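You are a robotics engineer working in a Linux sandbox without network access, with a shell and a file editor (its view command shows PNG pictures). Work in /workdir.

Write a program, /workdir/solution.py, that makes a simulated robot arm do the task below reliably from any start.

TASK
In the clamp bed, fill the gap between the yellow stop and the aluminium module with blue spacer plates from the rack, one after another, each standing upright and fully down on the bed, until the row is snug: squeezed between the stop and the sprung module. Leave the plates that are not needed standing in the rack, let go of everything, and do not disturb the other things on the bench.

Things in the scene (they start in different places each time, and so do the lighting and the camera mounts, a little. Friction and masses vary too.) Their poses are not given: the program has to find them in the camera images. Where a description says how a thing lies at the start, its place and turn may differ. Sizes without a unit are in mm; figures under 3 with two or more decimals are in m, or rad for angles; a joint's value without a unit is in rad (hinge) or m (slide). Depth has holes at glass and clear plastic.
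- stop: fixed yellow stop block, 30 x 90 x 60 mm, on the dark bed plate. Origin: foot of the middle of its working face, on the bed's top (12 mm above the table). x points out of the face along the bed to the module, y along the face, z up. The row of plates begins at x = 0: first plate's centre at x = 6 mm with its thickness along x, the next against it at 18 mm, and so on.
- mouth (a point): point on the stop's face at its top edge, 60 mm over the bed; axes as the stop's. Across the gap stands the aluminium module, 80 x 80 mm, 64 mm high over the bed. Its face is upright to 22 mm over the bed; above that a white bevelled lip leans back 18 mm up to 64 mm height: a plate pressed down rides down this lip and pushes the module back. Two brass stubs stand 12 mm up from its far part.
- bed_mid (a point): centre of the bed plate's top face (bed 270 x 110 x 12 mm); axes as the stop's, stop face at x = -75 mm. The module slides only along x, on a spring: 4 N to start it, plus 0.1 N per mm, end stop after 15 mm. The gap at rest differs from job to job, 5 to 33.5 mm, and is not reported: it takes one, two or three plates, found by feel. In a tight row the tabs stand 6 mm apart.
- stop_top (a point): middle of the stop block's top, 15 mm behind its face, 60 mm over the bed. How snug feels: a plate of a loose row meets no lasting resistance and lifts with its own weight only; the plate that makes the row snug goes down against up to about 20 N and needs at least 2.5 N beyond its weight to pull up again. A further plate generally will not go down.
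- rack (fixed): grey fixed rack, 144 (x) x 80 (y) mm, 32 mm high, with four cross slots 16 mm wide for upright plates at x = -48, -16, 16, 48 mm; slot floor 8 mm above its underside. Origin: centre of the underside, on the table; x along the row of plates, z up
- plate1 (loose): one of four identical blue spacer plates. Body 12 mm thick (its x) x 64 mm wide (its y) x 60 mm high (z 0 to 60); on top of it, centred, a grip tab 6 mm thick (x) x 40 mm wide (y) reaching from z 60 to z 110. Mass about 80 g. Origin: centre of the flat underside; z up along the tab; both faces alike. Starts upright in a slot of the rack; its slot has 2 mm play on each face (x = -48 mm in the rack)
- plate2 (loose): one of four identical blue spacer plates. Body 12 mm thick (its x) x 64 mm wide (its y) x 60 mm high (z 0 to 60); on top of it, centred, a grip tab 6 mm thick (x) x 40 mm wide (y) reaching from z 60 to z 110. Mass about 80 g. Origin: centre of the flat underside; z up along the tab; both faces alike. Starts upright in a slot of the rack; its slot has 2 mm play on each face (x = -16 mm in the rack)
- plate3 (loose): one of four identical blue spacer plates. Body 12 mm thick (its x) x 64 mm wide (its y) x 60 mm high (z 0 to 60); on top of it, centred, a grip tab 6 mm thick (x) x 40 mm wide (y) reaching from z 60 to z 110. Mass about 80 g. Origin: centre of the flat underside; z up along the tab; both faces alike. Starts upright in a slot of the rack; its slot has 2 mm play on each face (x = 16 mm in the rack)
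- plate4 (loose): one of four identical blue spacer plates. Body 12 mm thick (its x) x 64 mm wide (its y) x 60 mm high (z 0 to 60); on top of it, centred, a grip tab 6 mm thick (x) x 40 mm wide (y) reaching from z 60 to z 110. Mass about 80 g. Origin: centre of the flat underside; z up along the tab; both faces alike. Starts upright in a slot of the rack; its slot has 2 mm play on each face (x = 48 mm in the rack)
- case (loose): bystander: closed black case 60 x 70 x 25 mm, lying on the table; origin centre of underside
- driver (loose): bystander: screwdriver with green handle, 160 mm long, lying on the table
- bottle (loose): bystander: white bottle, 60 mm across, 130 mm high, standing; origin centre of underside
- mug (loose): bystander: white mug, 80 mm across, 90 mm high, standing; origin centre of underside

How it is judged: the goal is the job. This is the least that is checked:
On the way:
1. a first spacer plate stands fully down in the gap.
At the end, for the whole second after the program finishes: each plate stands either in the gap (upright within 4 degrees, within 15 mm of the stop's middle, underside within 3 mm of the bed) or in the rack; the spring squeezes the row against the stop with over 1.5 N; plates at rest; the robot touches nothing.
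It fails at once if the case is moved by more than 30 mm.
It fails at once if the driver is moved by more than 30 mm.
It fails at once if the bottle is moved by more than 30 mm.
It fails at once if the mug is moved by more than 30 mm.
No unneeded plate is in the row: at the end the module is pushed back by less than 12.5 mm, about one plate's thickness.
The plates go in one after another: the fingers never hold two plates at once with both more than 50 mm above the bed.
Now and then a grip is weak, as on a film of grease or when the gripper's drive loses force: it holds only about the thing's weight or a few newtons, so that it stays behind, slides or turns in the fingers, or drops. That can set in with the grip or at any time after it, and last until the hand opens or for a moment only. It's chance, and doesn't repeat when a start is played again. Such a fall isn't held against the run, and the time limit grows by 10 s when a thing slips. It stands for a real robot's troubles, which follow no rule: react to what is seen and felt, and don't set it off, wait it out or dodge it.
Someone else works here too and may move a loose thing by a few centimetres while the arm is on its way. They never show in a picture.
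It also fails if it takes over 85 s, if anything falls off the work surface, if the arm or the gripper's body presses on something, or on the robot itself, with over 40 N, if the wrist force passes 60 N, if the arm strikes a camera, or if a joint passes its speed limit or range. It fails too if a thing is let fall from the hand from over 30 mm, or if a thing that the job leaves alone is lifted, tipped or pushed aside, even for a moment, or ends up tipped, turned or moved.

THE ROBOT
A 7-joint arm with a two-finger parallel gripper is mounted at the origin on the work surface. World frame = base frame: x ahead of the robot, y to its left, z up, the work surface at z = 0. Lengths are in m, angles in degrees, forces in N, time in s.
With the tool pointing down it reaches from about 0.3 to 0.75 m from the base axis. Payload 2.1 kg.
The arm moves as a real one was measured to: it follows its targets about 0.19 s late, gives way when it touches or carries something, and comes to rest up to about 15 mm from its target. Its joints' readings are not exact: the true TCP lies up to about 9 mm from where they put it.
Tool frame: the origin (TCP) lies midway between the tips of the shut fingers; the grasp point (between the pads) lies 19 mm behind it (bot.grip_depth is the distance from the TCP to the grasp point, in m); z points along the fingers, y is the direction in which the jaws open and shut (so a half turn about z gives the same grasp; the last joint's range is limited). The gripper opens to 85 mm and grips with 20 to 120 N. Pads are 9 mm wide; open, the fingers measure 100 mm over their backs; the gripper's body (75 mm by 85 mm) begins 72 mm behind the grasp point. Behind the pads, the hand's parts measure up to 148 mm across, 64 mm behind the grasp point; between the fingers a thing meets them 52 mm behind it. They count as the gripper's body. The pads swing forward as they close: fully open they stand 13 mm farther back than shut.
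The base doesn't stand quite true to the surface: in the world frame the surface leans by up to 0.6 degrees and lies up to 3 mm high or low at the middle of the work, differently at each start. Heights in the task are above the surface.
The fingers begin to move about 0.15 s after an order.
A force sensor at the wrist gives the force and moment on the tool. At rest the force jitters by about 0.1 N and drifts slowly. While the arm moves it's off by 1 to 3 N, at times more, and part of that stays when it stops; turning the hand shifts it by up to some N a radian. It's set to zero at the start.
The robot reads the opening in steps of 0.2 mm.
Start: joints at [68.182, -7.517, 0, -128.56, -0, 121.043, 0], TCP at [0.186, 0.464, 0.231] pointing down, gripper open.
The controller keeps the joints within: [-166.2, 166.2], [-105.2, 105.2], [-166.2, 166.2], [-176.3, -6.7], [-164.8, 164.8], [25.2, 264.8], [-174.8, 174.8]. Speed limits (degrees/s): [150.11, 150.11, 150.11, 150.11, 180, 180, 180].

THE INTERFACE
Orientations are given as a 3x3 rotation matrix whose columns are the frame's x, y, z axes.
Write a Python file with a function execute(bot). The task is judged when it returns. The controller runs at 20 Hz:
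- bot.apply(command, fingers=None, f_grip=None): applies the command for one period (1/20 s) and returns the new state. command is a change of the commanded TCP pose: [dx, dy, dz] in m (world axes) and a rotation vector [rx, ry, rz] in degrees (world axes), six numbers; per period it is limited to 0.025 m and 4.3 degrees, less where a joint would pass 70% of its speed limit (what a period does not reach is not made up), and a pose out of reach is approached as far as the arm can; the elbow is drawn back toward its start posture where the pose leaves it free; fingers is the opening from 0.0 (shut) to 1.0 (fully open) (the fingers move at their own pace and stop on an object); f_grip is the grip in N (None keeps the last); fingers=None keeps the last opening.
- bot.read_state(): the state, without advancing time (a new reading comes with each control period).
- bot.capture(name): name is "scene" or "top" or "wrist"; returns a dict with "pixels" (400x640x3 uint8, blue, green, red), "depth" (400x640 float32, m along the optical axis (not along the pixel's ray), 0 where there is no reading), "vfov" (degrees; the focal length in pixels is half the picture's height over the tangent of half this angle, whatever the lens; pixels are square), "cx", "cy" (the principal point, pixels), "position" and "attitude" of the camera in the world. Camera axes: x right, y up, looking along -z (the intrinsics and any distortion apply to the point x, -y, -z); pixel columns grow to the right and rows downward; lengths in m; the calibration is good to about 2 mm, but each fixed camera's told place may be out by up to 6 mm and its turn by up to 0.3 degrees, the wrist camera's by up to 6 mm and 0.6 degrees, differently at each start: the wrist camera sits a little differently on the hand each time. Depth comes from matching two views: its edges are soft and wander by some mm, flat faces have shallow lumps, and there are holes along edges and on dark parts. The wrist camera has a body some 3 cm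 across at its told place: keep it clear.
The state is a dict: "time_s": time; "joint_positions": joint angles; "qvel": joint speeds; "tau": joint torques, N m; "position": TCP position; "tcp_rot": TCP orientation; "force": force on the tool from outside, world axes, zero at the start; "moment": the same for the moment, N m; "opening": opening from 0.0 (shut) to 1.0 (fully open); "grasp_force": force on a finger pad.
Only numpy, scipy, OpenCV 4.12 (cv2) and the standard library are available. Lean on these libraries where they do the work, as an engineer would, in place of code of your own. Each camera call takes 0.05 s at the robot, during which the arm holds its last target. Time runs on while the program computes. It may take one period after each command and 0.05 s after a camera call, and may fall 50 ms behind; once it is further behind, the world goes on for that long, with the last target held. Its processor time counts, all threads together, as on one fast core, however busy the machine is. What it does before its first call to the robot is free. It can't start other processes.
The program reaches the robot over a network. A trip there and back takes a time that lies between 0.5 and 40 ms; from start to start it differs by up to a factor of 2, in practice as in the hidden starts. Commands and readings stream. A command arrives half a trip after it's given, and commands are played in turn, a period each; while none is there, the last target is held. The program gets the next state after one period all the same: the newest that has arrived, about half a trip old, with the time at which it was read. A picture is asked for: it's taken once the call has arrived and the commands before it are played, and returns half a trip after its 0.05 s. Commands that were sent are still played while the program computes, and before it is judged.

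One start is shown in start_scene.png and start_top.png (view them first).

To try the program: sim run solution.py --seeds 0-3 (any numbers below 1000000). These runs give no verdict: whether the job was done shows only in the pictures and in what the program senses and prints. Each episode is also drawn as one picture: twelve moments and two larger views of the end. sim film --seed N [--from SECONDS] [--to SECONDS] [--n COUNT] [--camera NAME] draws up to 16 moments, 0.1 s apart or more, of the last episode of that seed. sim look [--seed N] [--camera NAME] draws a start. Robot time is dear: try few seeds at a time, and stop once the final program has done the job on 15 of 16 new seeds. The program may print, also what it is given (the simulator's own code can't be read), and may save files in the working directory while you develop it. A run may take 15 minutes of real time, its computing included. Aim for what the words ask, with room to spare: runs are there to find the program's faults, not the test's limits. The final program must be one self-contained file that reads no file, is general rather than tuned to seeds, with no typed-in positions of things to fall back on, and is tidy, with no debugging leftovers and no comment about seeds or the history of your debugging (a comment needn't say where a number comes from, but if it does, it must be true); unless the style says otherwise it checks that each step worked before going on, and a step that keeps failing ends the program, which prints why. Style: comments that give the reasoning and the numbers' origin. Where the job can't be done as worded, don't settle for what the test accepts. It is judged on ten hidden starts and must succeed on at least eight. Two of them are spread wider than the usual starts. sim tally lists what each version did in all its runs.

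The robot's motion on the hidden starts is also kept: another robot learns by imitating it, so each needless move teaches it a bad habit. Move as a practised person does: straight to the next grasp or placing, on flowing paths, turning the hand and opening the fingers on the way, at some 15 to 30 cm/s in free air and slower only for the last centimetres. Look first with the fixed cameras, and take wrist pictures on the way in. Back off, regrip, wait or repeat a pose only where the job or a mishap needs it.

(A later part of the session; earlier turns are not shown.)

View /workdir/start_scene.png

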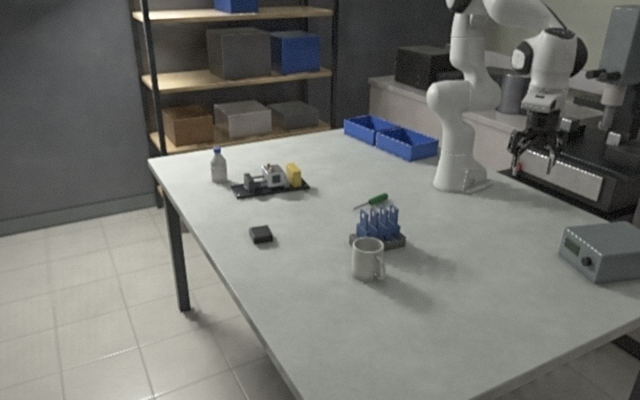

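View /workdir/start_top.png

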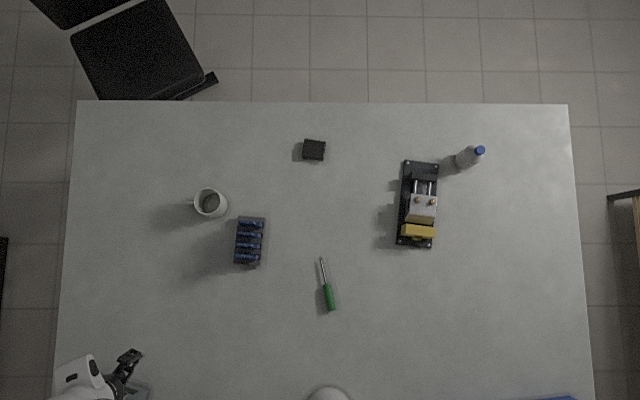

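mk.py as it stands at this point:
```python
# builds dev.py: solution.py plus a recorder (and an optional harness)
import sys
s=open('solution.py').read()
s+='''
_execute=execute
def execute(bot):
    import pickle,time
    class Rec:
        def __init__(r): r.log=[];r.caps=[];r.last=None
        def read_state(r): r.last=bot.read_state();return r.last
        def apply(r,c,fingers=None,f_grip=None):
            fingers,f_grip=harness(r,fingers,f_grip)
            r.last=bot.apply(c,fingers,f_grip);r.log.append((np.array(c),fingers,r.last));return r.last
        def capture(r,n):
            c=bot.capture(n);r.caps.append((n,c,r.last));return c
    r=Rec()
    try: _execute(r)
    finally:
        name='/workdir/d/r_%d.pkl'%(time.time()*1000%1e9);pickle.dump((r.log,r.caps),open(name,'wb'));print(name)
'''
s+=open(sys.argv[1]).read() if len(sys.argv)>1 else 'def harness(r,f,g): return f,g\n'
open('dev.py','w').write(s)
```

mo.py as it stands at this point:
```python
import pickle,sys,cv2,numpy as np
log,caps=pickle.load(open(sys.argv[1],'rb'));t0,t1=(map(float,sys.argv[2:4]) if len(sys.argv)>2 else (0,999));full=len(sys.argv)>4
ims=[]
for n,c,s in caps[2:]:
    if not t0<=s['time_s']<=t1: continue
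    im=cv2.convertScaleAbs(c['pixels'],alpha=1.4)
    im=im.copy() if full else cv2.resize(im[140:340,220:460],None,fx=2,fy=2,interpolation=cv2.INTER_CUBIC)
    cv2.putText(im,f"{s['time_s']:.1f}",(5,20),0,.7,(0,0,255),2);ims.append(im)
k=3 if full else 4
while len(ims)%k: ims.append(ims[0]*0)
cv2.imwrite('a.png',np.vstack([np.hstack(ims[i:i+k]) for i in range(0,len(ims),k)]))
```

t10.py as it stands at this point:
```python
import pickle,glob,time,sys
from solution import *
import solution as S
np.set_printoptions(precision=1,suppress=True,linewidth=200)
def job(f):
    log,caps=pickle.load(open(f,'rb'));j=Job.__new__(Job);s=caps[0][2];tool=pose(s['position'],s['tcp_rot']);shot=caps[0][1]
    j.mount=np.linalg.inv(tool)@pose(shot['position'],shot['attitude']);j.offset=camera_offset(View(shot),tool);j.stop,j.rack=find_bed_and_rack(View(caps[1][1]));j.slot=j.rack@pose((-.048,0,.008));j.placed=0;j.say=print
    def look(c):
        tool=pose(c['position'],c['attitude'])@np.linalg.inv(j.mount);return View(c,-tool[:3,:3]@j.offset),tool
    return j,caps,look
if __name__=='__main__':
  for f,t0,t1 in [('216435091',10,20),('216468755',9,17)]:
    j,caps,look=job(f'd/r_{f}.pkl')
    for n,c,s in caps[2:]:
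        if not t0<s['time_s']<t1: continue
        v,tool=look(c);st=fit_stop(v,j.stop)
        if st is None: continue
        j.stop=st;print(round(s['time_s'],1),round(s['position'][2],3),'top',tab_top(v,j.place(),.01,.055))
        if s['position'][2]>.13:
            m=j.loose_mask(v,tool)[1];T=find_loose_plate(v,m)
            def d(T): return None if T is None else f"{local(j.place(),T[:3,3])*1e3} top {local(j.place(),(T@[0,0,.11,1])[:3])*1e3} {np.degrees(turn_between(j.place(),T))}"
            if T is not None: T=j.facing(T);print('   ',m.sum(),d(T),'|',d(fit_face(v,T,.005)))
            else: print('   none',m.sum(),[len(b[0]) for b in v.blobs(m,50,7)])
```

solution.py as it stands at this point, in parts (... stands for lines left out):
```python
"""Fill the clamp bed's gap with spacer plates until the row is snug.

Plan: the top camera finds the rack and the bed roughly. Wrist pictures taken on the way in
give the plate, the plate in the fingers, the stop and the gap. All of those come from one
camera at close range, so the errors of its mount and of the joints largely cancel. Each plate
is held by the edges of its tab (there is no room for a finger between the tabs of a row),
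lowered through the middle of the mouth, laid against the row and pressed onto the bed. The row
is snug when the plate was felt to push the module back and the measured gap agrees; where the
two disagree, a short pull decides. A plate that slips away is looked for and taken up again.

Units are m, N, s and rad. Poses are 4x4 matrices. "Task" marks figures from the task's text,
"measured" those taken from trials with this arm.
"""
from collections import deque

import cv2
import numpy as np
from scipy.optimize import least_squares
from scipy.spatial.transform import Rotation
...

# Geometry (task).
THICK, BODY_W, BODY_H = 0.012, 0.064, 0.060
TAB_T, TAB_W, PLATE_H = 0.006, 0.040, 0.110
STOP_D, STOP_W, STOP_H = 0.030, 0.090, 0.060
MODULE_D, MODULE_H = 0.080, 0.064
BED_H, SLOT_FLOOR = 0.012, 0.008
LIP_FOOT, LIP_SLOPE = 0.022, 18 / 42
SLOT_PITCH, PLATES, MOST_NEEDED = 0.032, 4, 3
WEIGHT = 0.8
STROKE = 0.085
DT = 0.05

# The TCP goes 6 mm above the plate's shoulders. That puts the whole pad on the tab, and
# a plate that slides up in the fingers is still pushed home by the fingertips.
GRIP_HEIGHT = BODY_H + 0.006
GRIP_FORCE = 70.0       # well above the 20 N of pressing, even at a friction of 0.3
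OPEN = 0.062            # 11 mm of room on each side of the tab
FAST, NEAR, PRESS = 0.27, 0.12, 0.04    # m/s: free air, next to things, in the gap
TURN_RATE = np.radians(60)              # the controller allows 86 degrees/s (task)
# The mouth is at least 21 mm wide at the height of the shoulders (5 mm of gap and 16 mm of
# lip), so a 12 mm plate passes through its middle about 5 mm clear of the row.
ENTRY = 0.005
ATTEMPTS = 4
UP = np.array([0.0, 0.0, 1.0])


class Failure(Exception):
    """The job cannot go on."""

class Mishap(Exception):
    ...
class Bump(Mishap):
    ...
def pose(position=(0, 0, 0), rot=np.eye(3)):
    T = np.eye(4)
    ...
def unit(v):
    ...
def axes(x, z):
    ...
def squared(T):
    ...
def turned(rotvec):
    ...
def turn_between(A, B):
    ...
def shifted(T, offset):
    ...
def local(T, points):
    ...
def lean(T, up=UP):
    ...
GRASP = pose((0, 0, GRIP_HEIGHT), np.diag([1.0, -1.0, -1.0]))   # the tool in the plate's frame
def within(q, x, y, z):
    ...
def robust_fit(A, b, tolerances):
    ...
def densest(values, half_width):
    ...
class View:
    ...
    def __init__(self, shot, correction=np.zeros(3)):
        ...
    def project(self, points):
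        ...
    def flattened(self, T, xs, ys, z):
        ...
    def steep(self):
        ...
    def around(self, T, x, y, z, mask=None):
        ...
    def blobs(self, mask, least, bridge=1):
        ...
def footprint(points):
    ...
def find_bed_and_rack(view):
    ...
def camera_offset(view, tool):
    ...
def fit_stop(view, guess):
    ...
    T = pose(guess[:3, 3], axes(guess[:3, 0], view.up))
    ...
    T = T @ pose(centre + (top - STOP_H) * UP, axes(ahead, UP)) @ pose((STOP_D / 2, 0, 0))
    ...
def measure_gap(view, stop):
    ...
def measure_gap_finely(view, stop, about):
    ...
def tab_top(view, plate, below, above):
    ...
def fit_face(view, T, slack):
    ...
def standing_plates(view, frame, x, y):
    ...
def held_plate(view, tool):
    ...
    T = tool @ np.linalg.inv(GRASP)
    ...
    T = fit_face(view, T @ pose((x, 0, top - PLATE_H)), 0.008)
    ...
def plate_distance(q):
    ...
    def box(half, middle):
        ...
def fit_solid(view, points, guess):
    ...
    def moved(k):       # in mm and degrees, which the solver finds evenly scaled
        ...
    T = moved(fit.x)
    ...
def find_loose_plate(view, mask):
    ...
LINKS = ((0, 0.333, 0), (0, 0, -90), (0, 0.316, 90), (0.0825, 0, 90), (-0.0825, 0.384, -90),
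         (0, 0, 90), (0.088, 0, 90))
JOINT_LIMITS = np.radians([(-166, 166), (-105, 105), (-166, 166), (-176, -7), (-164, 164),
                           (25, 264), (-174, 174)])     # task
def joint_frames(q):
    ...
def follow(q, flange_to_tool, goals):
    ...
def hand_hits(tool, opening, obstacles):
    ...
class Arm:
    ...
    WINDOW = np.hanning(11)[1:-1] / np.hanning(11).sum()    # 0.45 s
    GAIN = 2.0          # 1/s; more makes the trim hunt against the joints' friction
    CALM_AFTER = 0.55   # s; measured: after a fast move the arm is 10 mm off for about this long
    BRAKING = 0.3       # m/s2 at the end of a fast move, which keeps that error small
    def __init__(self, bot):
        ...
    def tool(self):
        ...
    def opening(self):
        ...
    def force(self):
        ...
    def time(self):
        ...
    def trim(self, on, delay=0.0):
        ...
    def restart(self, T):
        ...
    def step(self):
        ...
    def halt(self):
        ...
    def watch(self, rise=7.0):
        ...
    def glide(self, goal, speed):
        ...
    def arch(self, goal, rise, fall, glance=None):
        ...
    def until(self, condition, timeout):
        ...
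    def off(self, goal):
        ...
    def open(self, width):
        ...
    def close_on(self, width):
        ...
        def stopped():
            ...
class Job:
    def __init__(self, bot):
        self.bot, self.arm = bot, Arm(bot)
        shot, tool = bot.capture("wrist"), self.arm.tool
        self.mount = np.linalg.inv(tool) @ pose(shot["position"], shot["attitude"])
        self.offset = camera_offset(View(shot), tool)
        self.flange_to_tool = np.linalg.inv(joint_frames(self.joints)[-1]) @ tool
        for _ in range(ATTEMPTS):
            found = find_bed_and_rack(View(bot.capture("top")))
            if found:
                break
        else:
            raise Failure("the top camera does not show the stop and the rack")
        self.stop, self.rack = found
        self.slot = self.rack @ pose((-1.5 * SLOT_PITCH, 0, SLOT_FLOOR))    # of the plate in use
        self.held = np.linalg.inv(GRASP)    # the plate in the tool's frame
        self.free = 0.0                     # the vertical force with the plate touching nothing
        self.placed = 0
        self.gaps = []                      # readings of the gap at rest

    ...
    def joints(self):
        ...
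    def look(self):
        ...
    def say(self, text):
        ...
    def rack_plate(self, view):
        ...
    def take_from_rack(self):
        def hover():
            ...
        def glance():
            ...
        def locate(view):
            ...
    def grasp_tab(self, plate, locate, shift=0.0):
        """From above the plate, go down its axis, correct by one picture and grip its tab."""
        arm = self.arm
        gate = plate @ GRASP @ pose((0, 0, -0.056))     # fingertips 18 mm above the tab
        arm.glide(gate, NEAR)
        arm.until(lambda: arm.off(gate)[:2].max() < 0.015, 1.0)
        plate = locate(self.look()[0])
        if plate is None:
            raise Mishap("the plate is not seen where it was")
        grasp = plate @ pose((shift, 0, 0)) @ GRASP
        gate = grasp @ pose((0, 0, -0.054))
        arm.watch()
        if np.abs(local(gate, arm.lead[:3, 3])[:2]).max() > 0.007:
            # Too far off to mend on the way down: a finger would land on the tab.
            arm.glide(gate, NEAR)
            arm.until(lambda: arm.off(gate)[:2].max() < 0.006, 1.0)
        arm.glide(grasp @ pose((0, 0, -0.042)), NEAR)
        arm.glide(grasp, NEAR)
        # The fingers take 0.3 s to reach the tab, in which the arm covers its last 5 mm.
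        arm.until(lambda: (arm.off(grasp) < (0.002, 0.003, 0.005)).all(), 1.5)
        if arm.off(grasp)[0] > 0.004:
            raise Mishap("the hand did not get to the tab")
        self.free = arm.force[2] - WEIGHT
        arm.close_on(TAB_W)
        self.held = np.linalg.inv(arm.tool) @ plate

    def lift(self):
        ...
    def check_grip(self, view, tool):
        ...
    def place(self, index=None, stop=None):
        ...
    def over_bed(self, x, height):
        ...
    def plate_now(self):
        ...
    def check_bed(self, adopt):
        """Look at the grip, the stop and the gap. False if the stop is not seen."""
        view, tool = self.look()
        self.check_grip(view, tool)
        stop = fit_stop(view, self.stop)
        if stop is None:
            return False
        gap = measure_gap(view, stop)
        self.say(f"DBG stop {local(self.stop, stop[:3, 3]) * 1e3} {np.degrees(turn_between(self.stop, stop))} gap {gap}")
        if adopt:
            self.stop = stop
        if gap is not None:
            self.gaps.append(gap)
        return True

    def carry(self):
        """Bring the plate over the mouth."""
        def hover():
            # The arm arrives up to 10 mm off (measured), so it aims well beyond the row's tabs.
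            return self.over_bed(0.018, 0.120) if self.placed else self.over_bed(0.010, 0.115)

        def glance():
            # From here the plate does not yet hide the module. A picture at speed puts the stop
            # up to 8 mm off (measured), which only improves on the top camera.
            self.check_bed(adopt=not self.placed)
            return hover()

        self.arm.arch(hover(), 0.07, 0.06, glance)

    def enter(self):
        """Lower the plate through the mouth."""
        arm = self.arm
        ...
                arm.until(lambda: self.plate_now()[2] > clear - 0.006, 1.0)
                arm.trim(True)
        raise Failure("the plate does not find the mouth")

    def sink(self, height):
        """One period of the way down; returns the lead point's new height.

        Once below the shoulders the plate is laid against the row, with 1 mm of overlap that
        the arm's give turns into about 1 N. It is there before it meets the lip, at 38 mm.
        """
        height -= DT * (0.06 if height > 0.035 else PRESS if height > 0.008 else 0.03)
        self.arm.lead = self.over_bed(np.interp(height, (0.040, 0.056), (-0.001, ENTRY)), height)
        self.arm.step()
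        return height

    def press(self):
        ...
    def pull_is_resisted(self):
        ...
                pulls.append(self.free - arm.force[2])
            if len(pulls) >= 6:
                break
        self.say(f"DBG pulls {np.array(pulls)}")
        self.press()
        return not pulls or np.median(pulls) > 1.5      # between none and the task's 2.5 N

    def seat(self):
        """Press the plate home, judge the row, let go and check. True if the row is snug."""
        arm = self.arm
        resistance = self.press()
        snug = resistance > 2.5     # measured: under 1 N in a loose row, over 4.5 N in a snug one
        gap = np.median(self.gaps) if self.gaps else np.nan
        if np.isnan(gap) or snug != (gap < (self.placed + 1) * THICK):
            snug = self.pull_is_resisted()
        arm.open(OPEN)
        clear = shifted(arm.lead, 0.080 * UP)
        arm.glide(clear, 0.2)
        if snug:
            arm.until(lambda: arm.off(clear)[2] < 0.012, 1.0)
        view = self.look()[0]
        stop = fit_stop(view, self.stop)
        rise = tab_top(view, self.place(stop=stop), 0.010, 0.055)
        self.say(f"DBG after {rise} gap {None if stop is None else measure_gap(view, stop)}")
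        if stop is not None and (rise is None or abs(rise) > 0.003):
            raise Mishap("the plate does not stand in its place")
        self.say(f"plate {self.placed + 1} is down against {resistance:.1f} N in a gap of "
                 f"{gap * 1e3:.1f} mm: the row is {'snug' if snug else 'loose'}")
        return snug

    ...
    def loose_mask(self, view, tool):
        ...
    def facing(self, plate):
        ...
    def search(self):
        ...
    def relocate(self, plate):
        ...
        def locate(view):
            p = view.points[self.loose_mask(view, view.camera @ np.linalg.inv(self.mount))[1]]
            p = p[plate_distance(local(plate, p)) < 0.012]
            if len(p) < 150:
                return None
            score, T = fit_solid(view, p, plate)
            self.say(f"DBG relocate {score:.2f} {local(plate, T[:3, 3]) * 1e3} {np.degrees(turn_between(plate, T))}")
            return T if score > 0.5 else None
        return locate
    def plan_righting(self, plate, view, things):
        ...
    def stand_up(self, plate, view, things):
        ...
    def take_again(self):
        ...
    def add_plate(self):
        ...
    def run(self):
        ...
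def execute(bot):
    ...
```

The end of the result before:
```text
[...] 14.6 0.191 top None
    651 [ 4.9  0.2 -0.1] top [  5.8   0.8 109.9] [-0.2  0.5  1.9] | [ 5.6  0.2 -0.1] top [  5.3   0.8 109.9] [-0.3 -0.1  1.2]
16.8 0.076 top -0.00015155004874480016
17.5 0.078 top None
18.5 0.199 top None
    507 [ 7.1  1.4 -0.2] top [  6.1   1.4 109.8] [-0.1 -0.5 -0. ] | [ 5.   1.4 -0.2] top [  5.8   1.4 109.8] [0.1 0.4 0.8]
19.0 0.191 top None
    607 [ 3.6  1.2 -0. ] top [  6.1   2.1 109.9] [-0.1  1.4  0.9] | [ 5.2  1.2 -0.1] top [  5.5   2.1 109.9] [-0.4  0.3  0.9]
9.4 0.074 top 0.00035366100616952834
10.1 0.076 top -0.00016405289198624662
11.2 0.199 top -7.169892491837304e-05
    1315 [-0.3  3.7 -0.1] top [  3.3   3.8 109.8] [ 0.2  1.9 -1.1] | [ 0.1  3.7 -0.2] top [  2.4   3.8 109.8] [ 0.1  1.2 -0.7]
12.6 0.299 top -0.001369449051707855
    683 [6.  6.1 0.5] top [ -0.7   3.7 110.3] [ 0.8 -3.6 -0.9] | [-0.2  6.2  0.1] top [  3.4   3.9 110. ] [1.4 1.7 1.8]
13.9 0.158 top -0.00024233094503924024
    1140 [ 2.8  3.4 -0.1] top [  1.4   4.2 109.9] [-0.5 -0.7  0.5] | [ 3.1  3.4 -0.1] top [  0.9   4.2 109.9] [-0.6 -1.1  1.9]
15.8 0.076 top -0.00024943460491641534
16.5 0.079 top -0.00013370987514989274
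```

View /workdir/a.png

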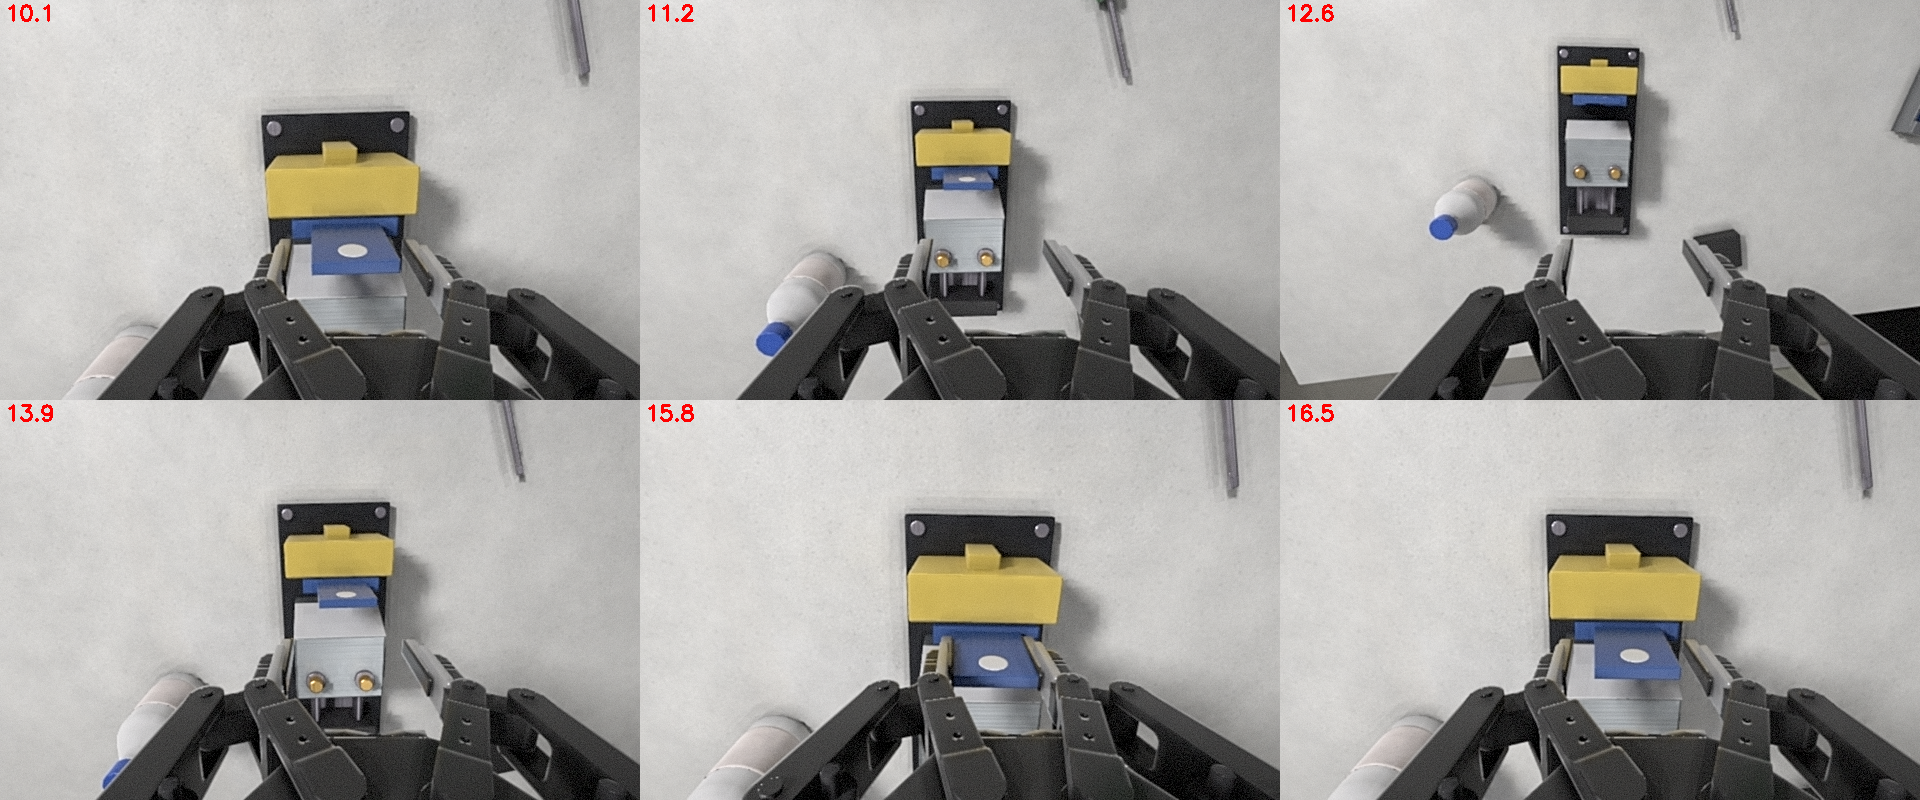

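```bash
cd /workdir; python3 - <<'E'
s=open('solution.py').read()
def rep(a,b):
    global s
    assert s.count(a)==1,a
    s=s.replace(a,b)
rep('''# The mouth is at least 21 mm wide at the height of the shoulders (5 mm of gap and 16 mm of
# lip), so a 12 mm plate passes through its middle about 5 mm clear of the row.
ENTRY = 0.005
''','')
rep("LIP_FOOT, LIP_SLOPE = 0.022, 18 / 42","LIP_FOOT, LIP_BACK, LIP_SLOPE = 0.022, 0.018, 18 / 42")
rep('''is snug when the plate was felt to push the module back and the measured gap agrees; where the
two disagree, a short pull decides. A plate that slips away is looked for and taken up again.''',
'''is snug when the plate was felt to push the module back and the measured gap agrees; where the
two disagree, a short pull decides. A plate that slips away is looked for and taken up again,
and first stood on its foot if it has fallen over.''')
rep('''        grasp = plate @ pose((shift, 0, 0)) @ GRASP
''','''        # Measured: the hand ends up some 1.5 mm beyond and below where it aims.
        grasp = plate @ pose((shift - 0.0015, 0, 0.0015)) @ GRASP
''')
rep('''        if np.abs(local(gate, arm.lead[:3, 3])[:2]).max() > 0.007:''','''        if (np.abs(local(gate, arm.lead[:3, 3])[:2]) > (0.014, 0.007)).any():''')
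rep('''        if adopt:
            self.stop = stop
        if gap is not None:
            self.gaps.append(gap)
        return True
''','''        if gap is not None:
            self.gaps.append(gap)
        if adopt:
            self.stop = stop
            self.aim(view)
        return True

    def aim(self, view):
        """Choose where the plate enters: midway between the row's end and the lip's top edge,
        and at most 5 mm from the row, which is all the room it needs."""
        slack = 0.0
        if self.placed:
            tab = view.around(self.place(self.placed - 1), (-0.005, 0.010), (-0.014, 0.014),
                              (PLATE_H - 0.0015, PLATE_H + 0.002), view.blue)
            slack = max(np.median(tab[:, 0]), 0) if len(tab) > 20 else 0.0
        self.entry = slack + 0.005
        if self.gaps:
            play = np.median(self.gaps) + LIP_BACK - (self.placed + 1) * THICK
            self.entry = np.clip((slack + play) / 2, slack + 0.002, self.entry)
        self.say(f"DBG slack {slack * 1e3:.1f} entry {self.entry * 1e3:.1f}")
''')
rep('''        self.placed = 0
''','''        self.entry = 0.005                  # how far past its place a plate enters the mouth
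        self.placed = 0
''')
s=s.replace("ENTRY","self.entry")
rep('''                arm.until(lambda: (np.abs(self.plate_now()[:2] - (self.entry, 0)) < (0.0035, 0.008)).all(), 1.5)
''','''                arm.until(lambda: -0.002 < self.plate_now()[0] - self.entry < 0.0035
                          and abs(self.plate_now()[1]) < 0.008, 1.5)
''')
rep('''        Once below the shoulders the plate is laid against the row, with 1 mm of overlap that
        the arm's give turns into about 1 N. It is there before it meets the lip, at 38 mm.
''','''        Once below the shoulders the plate is laid against the row, with 1 mm of overlap that
        the arm's give turns into about 1 N. The overlap grows on the bed, because the arm
        drifts away from the row when it presses down (measured).
''')
rep('''        self.arm.lead = self.over_bed(np.interp(height, (0.040, 0.056), (-0.001, self.entry)), height)
''','''        x = np.interp(height, (-0.012, 0.0, 0.040, 0.056), (-0.003, -0.001, -0.001, self.entry))
        self.arm.lead = self.over_bed(x, height)
''')
rep('''        snug = resistance > 2.5     # measured: under 1 N in a loose row, over 4.5 N in a snug one
        gap = np.median(self.gaps) if self.gaps else np.nan
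        if np.isnan(gap) or snug != (gap < (self.placed + 1) * THICK):
            snug = self.pull_is_resisted()
''','''        snug = resistance > 1.6     # measured: under 1 N in a loose row, over 2.5 N in a snug one
        row = (self.placed + 1) * THICK
        gap = np.median(self.gaps) if self.gaps else np.nan
        near_fit = abs(gap - row) < 0.0012      # too close for the gap's reading to tell
        if np.isnan(gap) or (snug != (gap < row) and not near_fit):
            snug = self.pull_is_resisted()
''')
rep('''            arm.until(lambda: arm.off(clear)[2] < 0.012, 1.0)
''','''            arm.until(lambda: arm.off(clear)[2] < 0.012, 1.0)      # clear of the tabs
''')
rep('''        self.say(f"DBG after {rise} gap {None if stop is None else measure_gap(view, stop)}")
''','''        self.say(f"DBG after {rise} gap {None if stop is None else measure_gap_finely(view, stop, row) if snug else None}")
''')
rep('''            raise Mishap("the plate does not stand in its place")
''','''            raise Mishap("the plate does not stand in its place")
        if snug and near_fit:
            snug = self.module_touches(row)
''')
rep('''    def seat(self):''','''    def module_touches(self, row):
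        """A plate held half a degree askew jams in half a mm of play, and feels snug. Let go,
        it straightens, and the module's place shows whether any play is left."""
        self.arm.until(lambda: np.abs(self.arm.state["qvel"]).max() < 1.5, 0.6)
        gaps = []
        for _ in range(3):
            view = self.look()[0]
            stop = fit_stop(view, self.stop)
            gap = None if stop is None else measure_gap_finely(view, stop, row)
            if gap is not None:
                gaps.append(gap)
        self.say(f"DBG fine {gaps}")
        return not gaps or np.mean(gaps) < row + 0.0003

    def seat(self):''')
rep('''            return T if score > 0.5 else None
''','''            if score < 0.5:
                return None
            # On a standing plate the face gives the better angles.
            face = fit_face(view, T, 0.005) if lean(T) < np.radians(30) else None
            return T if face is None else face
''')
open('solution.py','w').write(s)
E
cat > h_drop.py <<'E'
def harness(r,f,g):
    # test only: drop the first plate part-way between rack and bed
    s=r.last
    if not hasattr(r,'st'): r.st=0;r.n=0
    if r.st==0 and s['grasp_force']>30: r.st=1;r.p=s['position'].copy()
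    if r.st==1 and np.linalg.norm((s['position']-r.p)[:2])>DIST: r.st=2
    if r.st==2:
        r.n+=1
        if r.n<=3: return .55,g
        r.st=3
    return f,g
DIST=.12
E
python3 mk.py h_drop.py; sim run dev.py --seeds 4
```

```text
seed 4: ran (23.66 s, 0.28 s of it while the program computed)
  peaks (forces smoothed over 0.04 s; joint_speed as a share of its limit): {'wrist_N': 4.4, 'joint_speed': 0.65}
  printed:
      5.5 s: DBG held True [-1.9  0.   1.5] [-0.   0.1 -0.1] grip 71
      5.5 s: DBG lift slid -0.3
      6.9 s: the plate left the fingers
      7.7 s: DBG search None
      9.0 s: DBG search None
     10.7 s: DBG search (array([502.5,  81.8,  33.6]), array([ 3.5, 99.9, -1.6]), array([-99.8,   3.4,  -5.5]))
     10.7 s: DBG plan [[ 0.   1.  -0.   0. ]
     [ 0.7 -0.  -0.7 -0. ]
     [-0.7  0.  -0.7  0. ]
     [ 0.   0.   0.   1. ]] 0.012 [[-1.  -0.2 -0.   0.5]
     [ 0.2 -1.   0.   0.1]
     [-0.   0.   1.   0. ]
     [ 0.   0.   0.   1. ]]
     13.6 s: the fallen plate is not seen where it was
     14.9 s: DBG search None
     17.2 s: DBG search None
     19.7 s: DBG search None
     22.2 s: DBG search None
    Stopped: the plate is nowhere to be seen
    /workdir/d/r_216703117.pkl
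seed 4 drawn, picture: /workdir/pics/film_17_4.png
1 run
```

```bash
cd /workdir; python3 mo.py d/r_216703117.pkl 7 99 full
```

View /workdir/a.png

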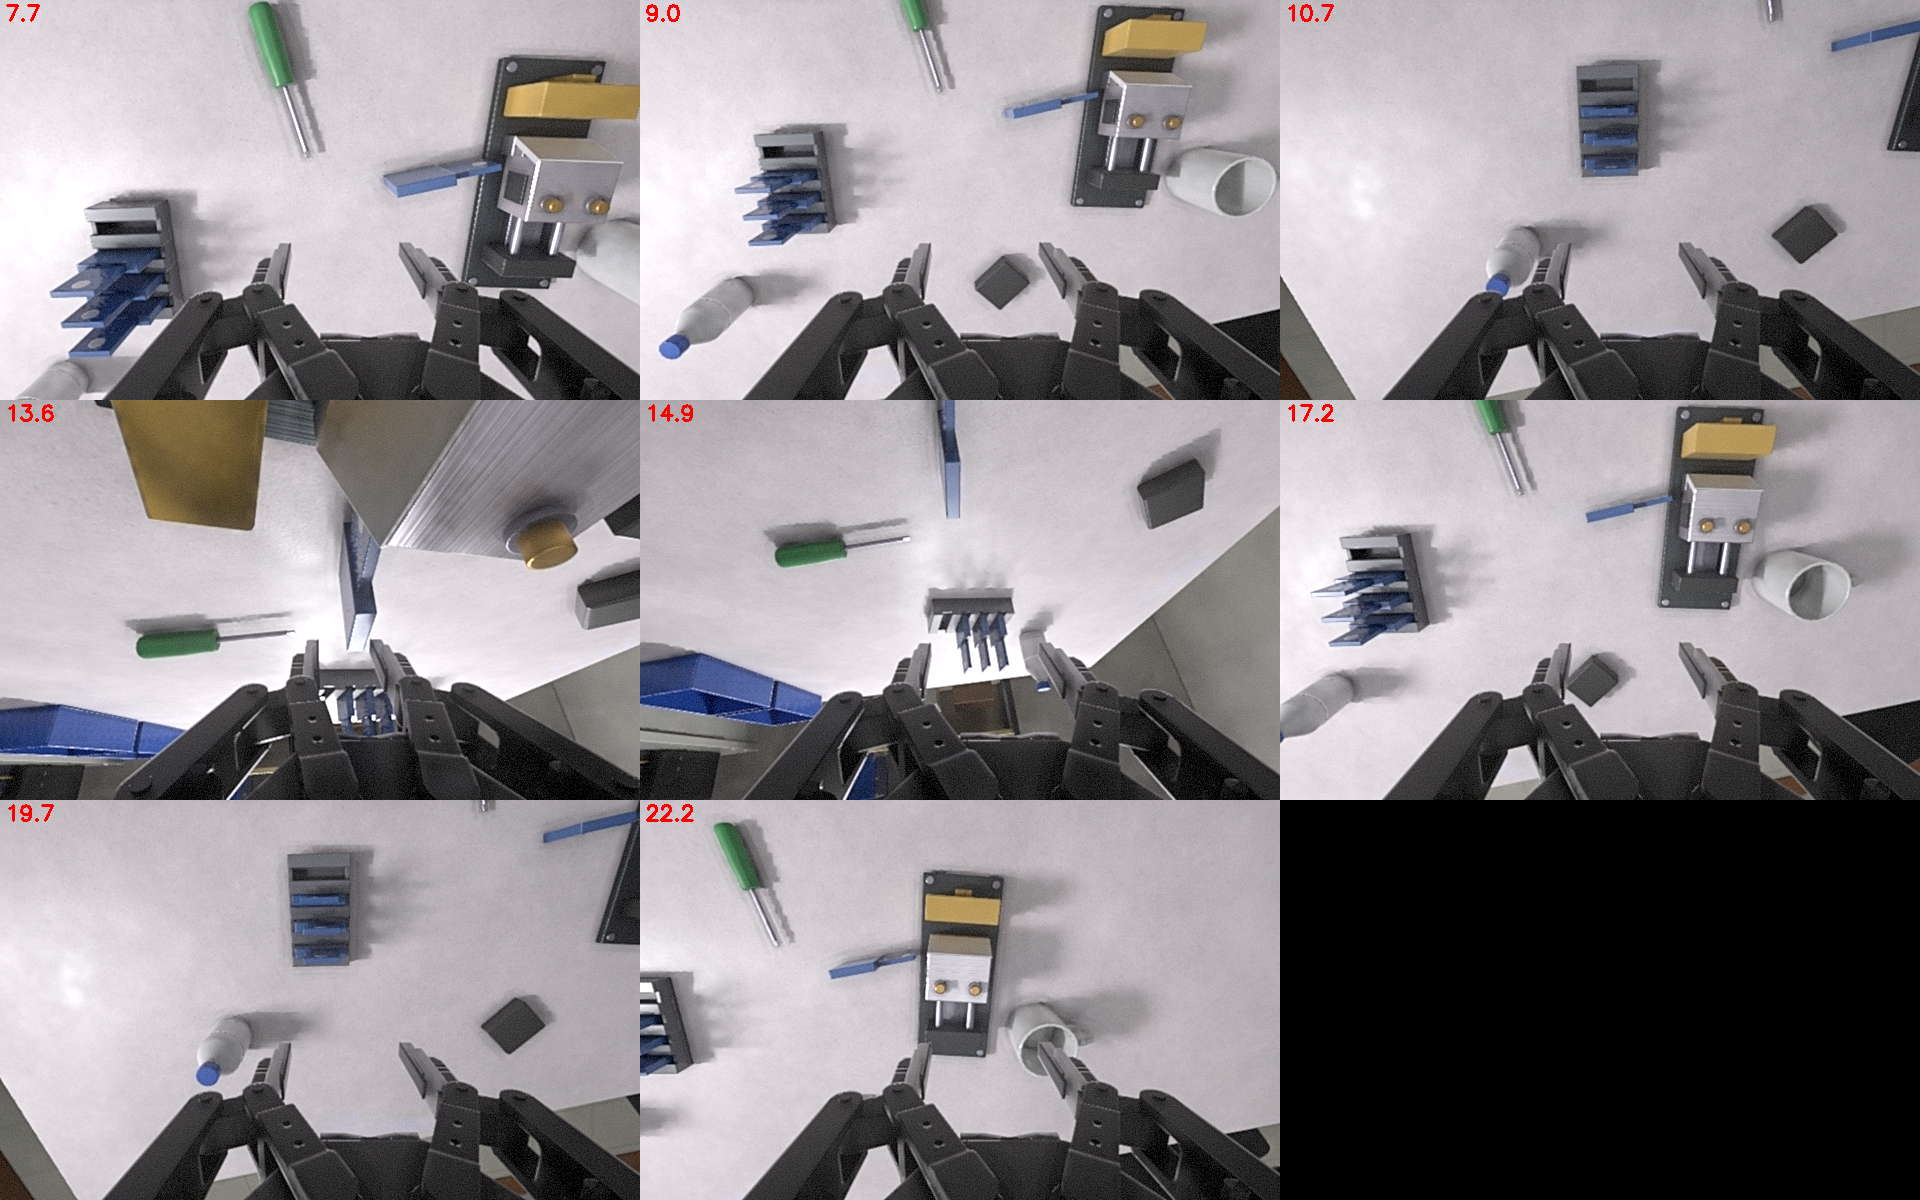

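```bash
cd /workdir; cat > t11.py <<'E'
from t10 import *
j,caps,look=job(sys.argv[1]);j.placed=int(sys.argv[4]) if len(sys.argv)>4 else 0
ims=[]
fs=S.fit_solid
def spy(v,p,g):
    r=fs(v,p,g);L.append((round(r[0],2),np.mean(abs(plate_distance(local(r[1],p)))<.002).round(2),len(p),r[1][:3,3]*1e3,r[1][:3,2]*100,r[1][:3,0]*100));return r
S.fit_solid=spy
for n,c,s in caps[2:]:
    if n!='wrist': continue
    v,tool=look(c)
    if s['time_s']<float(sys.argv[2]):
        p=j.rack_plate(v)
        if p is not None and s['grasp_force']<1: j.slot=p
        continue
    if s['time_s']>float(sys.argv[3]): break
    L=[];m=j.loose_mask(v,tool)[1];t=time.time();T=find_loose_plate(v,m);print(round(s['time_s'],1),T is not None,len(L),round(time.time()-t,2),[len(b[0]) for b in v.blobs(m,50,7)])
    for l in sorted(L,key=lambda l:-l[0])[:3]: print('    ',*l)
    im=v.pixels.copy();im[m]=(0,0,255)
    if T is not None:
        for x in(-1,1):
            o=np.array([[6*x,-32,0],[6*x,32,0],[6*x,32,60],[3*x,20,60],[3*x,20,110],[3*x,-20,110],[3*x,-20,60],[6*x,-32,60]])/1e3
            cv2.polylines(im,[v.project(o@T[:3,:3].T+T[:3,3]).round().astype(np.int32)],True,(0,255,0))
    ims.append(im)
while len(ims)%3: ims.append(ims[0]*0)
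cv2.imwrite('a.png',np.vstack([np.hstack(ims[i:i+3]) for i in range(0,len(ims),3)]))
E
OMP_NUM_THREADS=1 python3 t11.py d/r_216703117.pkl 7 99
```

```text
7.7 False 0 0.0 [906]
9.0 False 8 0.45 [489, 404]
     0.06 0.83 489 [507.6 195.2  46.2] [  7.2 -99.7   3.6] [-99.   -7.5 -11.8]
     -0.05 0.89 489 [521.9  85.5  39.1] [-2.9 99.9 -3.2] [-92.4  -4.  -38. ]
     -0.12 0.61 489 [508.9 127.6  68.1] [ 15.6  -1.5 -98.8] [-98.6  -6.7 -15.5]
10.7 True 8 0.45 [682, 212]
     0.9 0.95 682 [502.5  81.8  33.6] [ 3.5 99.9 -1.6] [-99.8   3.4  -5.5]
     0.04 0.62 682 [509.8 137.8   3.2] [ -7.7 -63.9  76.5] [-99.7   6.4  -4.6]
     -0.31 0.57 682 [500.4 132.8  65.4] [  3.7 -77.8 -62.7] [-98.8   6.5 -13.8]
13.6 False 0 0.0 [5978, 52]
14.9 False 8 0.46 [953, 7121, 752]
     0.22 0.78 953 [517.8 215.8  19.2] [-11.6 -91.7  38.1] [ 97.9 -17.  -11.1]
     0.13 0.67 953 [507.6  72.9  69.9] [  2.7  96.  -27.9] [99.5 -5.2 -8. ]
     -0.07 0.79 953 [514.2 152.6  69.7] [ -6.4  -3.8 -99.7] [ 99.1 -12.   -5.9]
17.2 False 6 0.32 [370]
     0.07 0.77 370 [518.7 123.8  69.5] [ -5.1   1.3 -99.9] [99.5 -8.6 -5.2]
     -0.25 0.92 370 [526.  198.5  50.1] [-10.3 -99.5  -0.1] [ 98.9 -10.3  10.6]
     -0.42 0.63 370 [512.8 105.2  39.8] [14.6 90.9 39.1] [ 96.9  -5.1 -24.3]
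19.7 False 6 0.35 [719, 343]
     0.26 0.88 719 [502.4 114.1  65.1] [  3.   -2.1 -99.9] [-99.9   1.3  -3.1]
     0.25 0.84 719 [503.8 141.6  32.5] [  -1.5 -100.     2.3] [-99.9   1.5  -3.2]
     0.25 0.88 719 [502.3 114.1  65.1] [  3.3  -2.1 -99.9] [-99.9   0.9  -3.3]
22.2 False 8 0.47 [483]
     0.18 0.78 483 [528.7 197.2  48.3] [-10.5 -99.4   2.5] [ 99.4 -10.6  -2.5]
     -0.1 0.67 483 [522.7 133.4  69.9] [ -3.8   0.3 -99.9] [ 99.2 -12.   -3.8]
     -0.24 0.75 483 [527.6 207.2  60.4] [ -5.  -99.4  -9.3] [97.5 -6.9 21.3]
```

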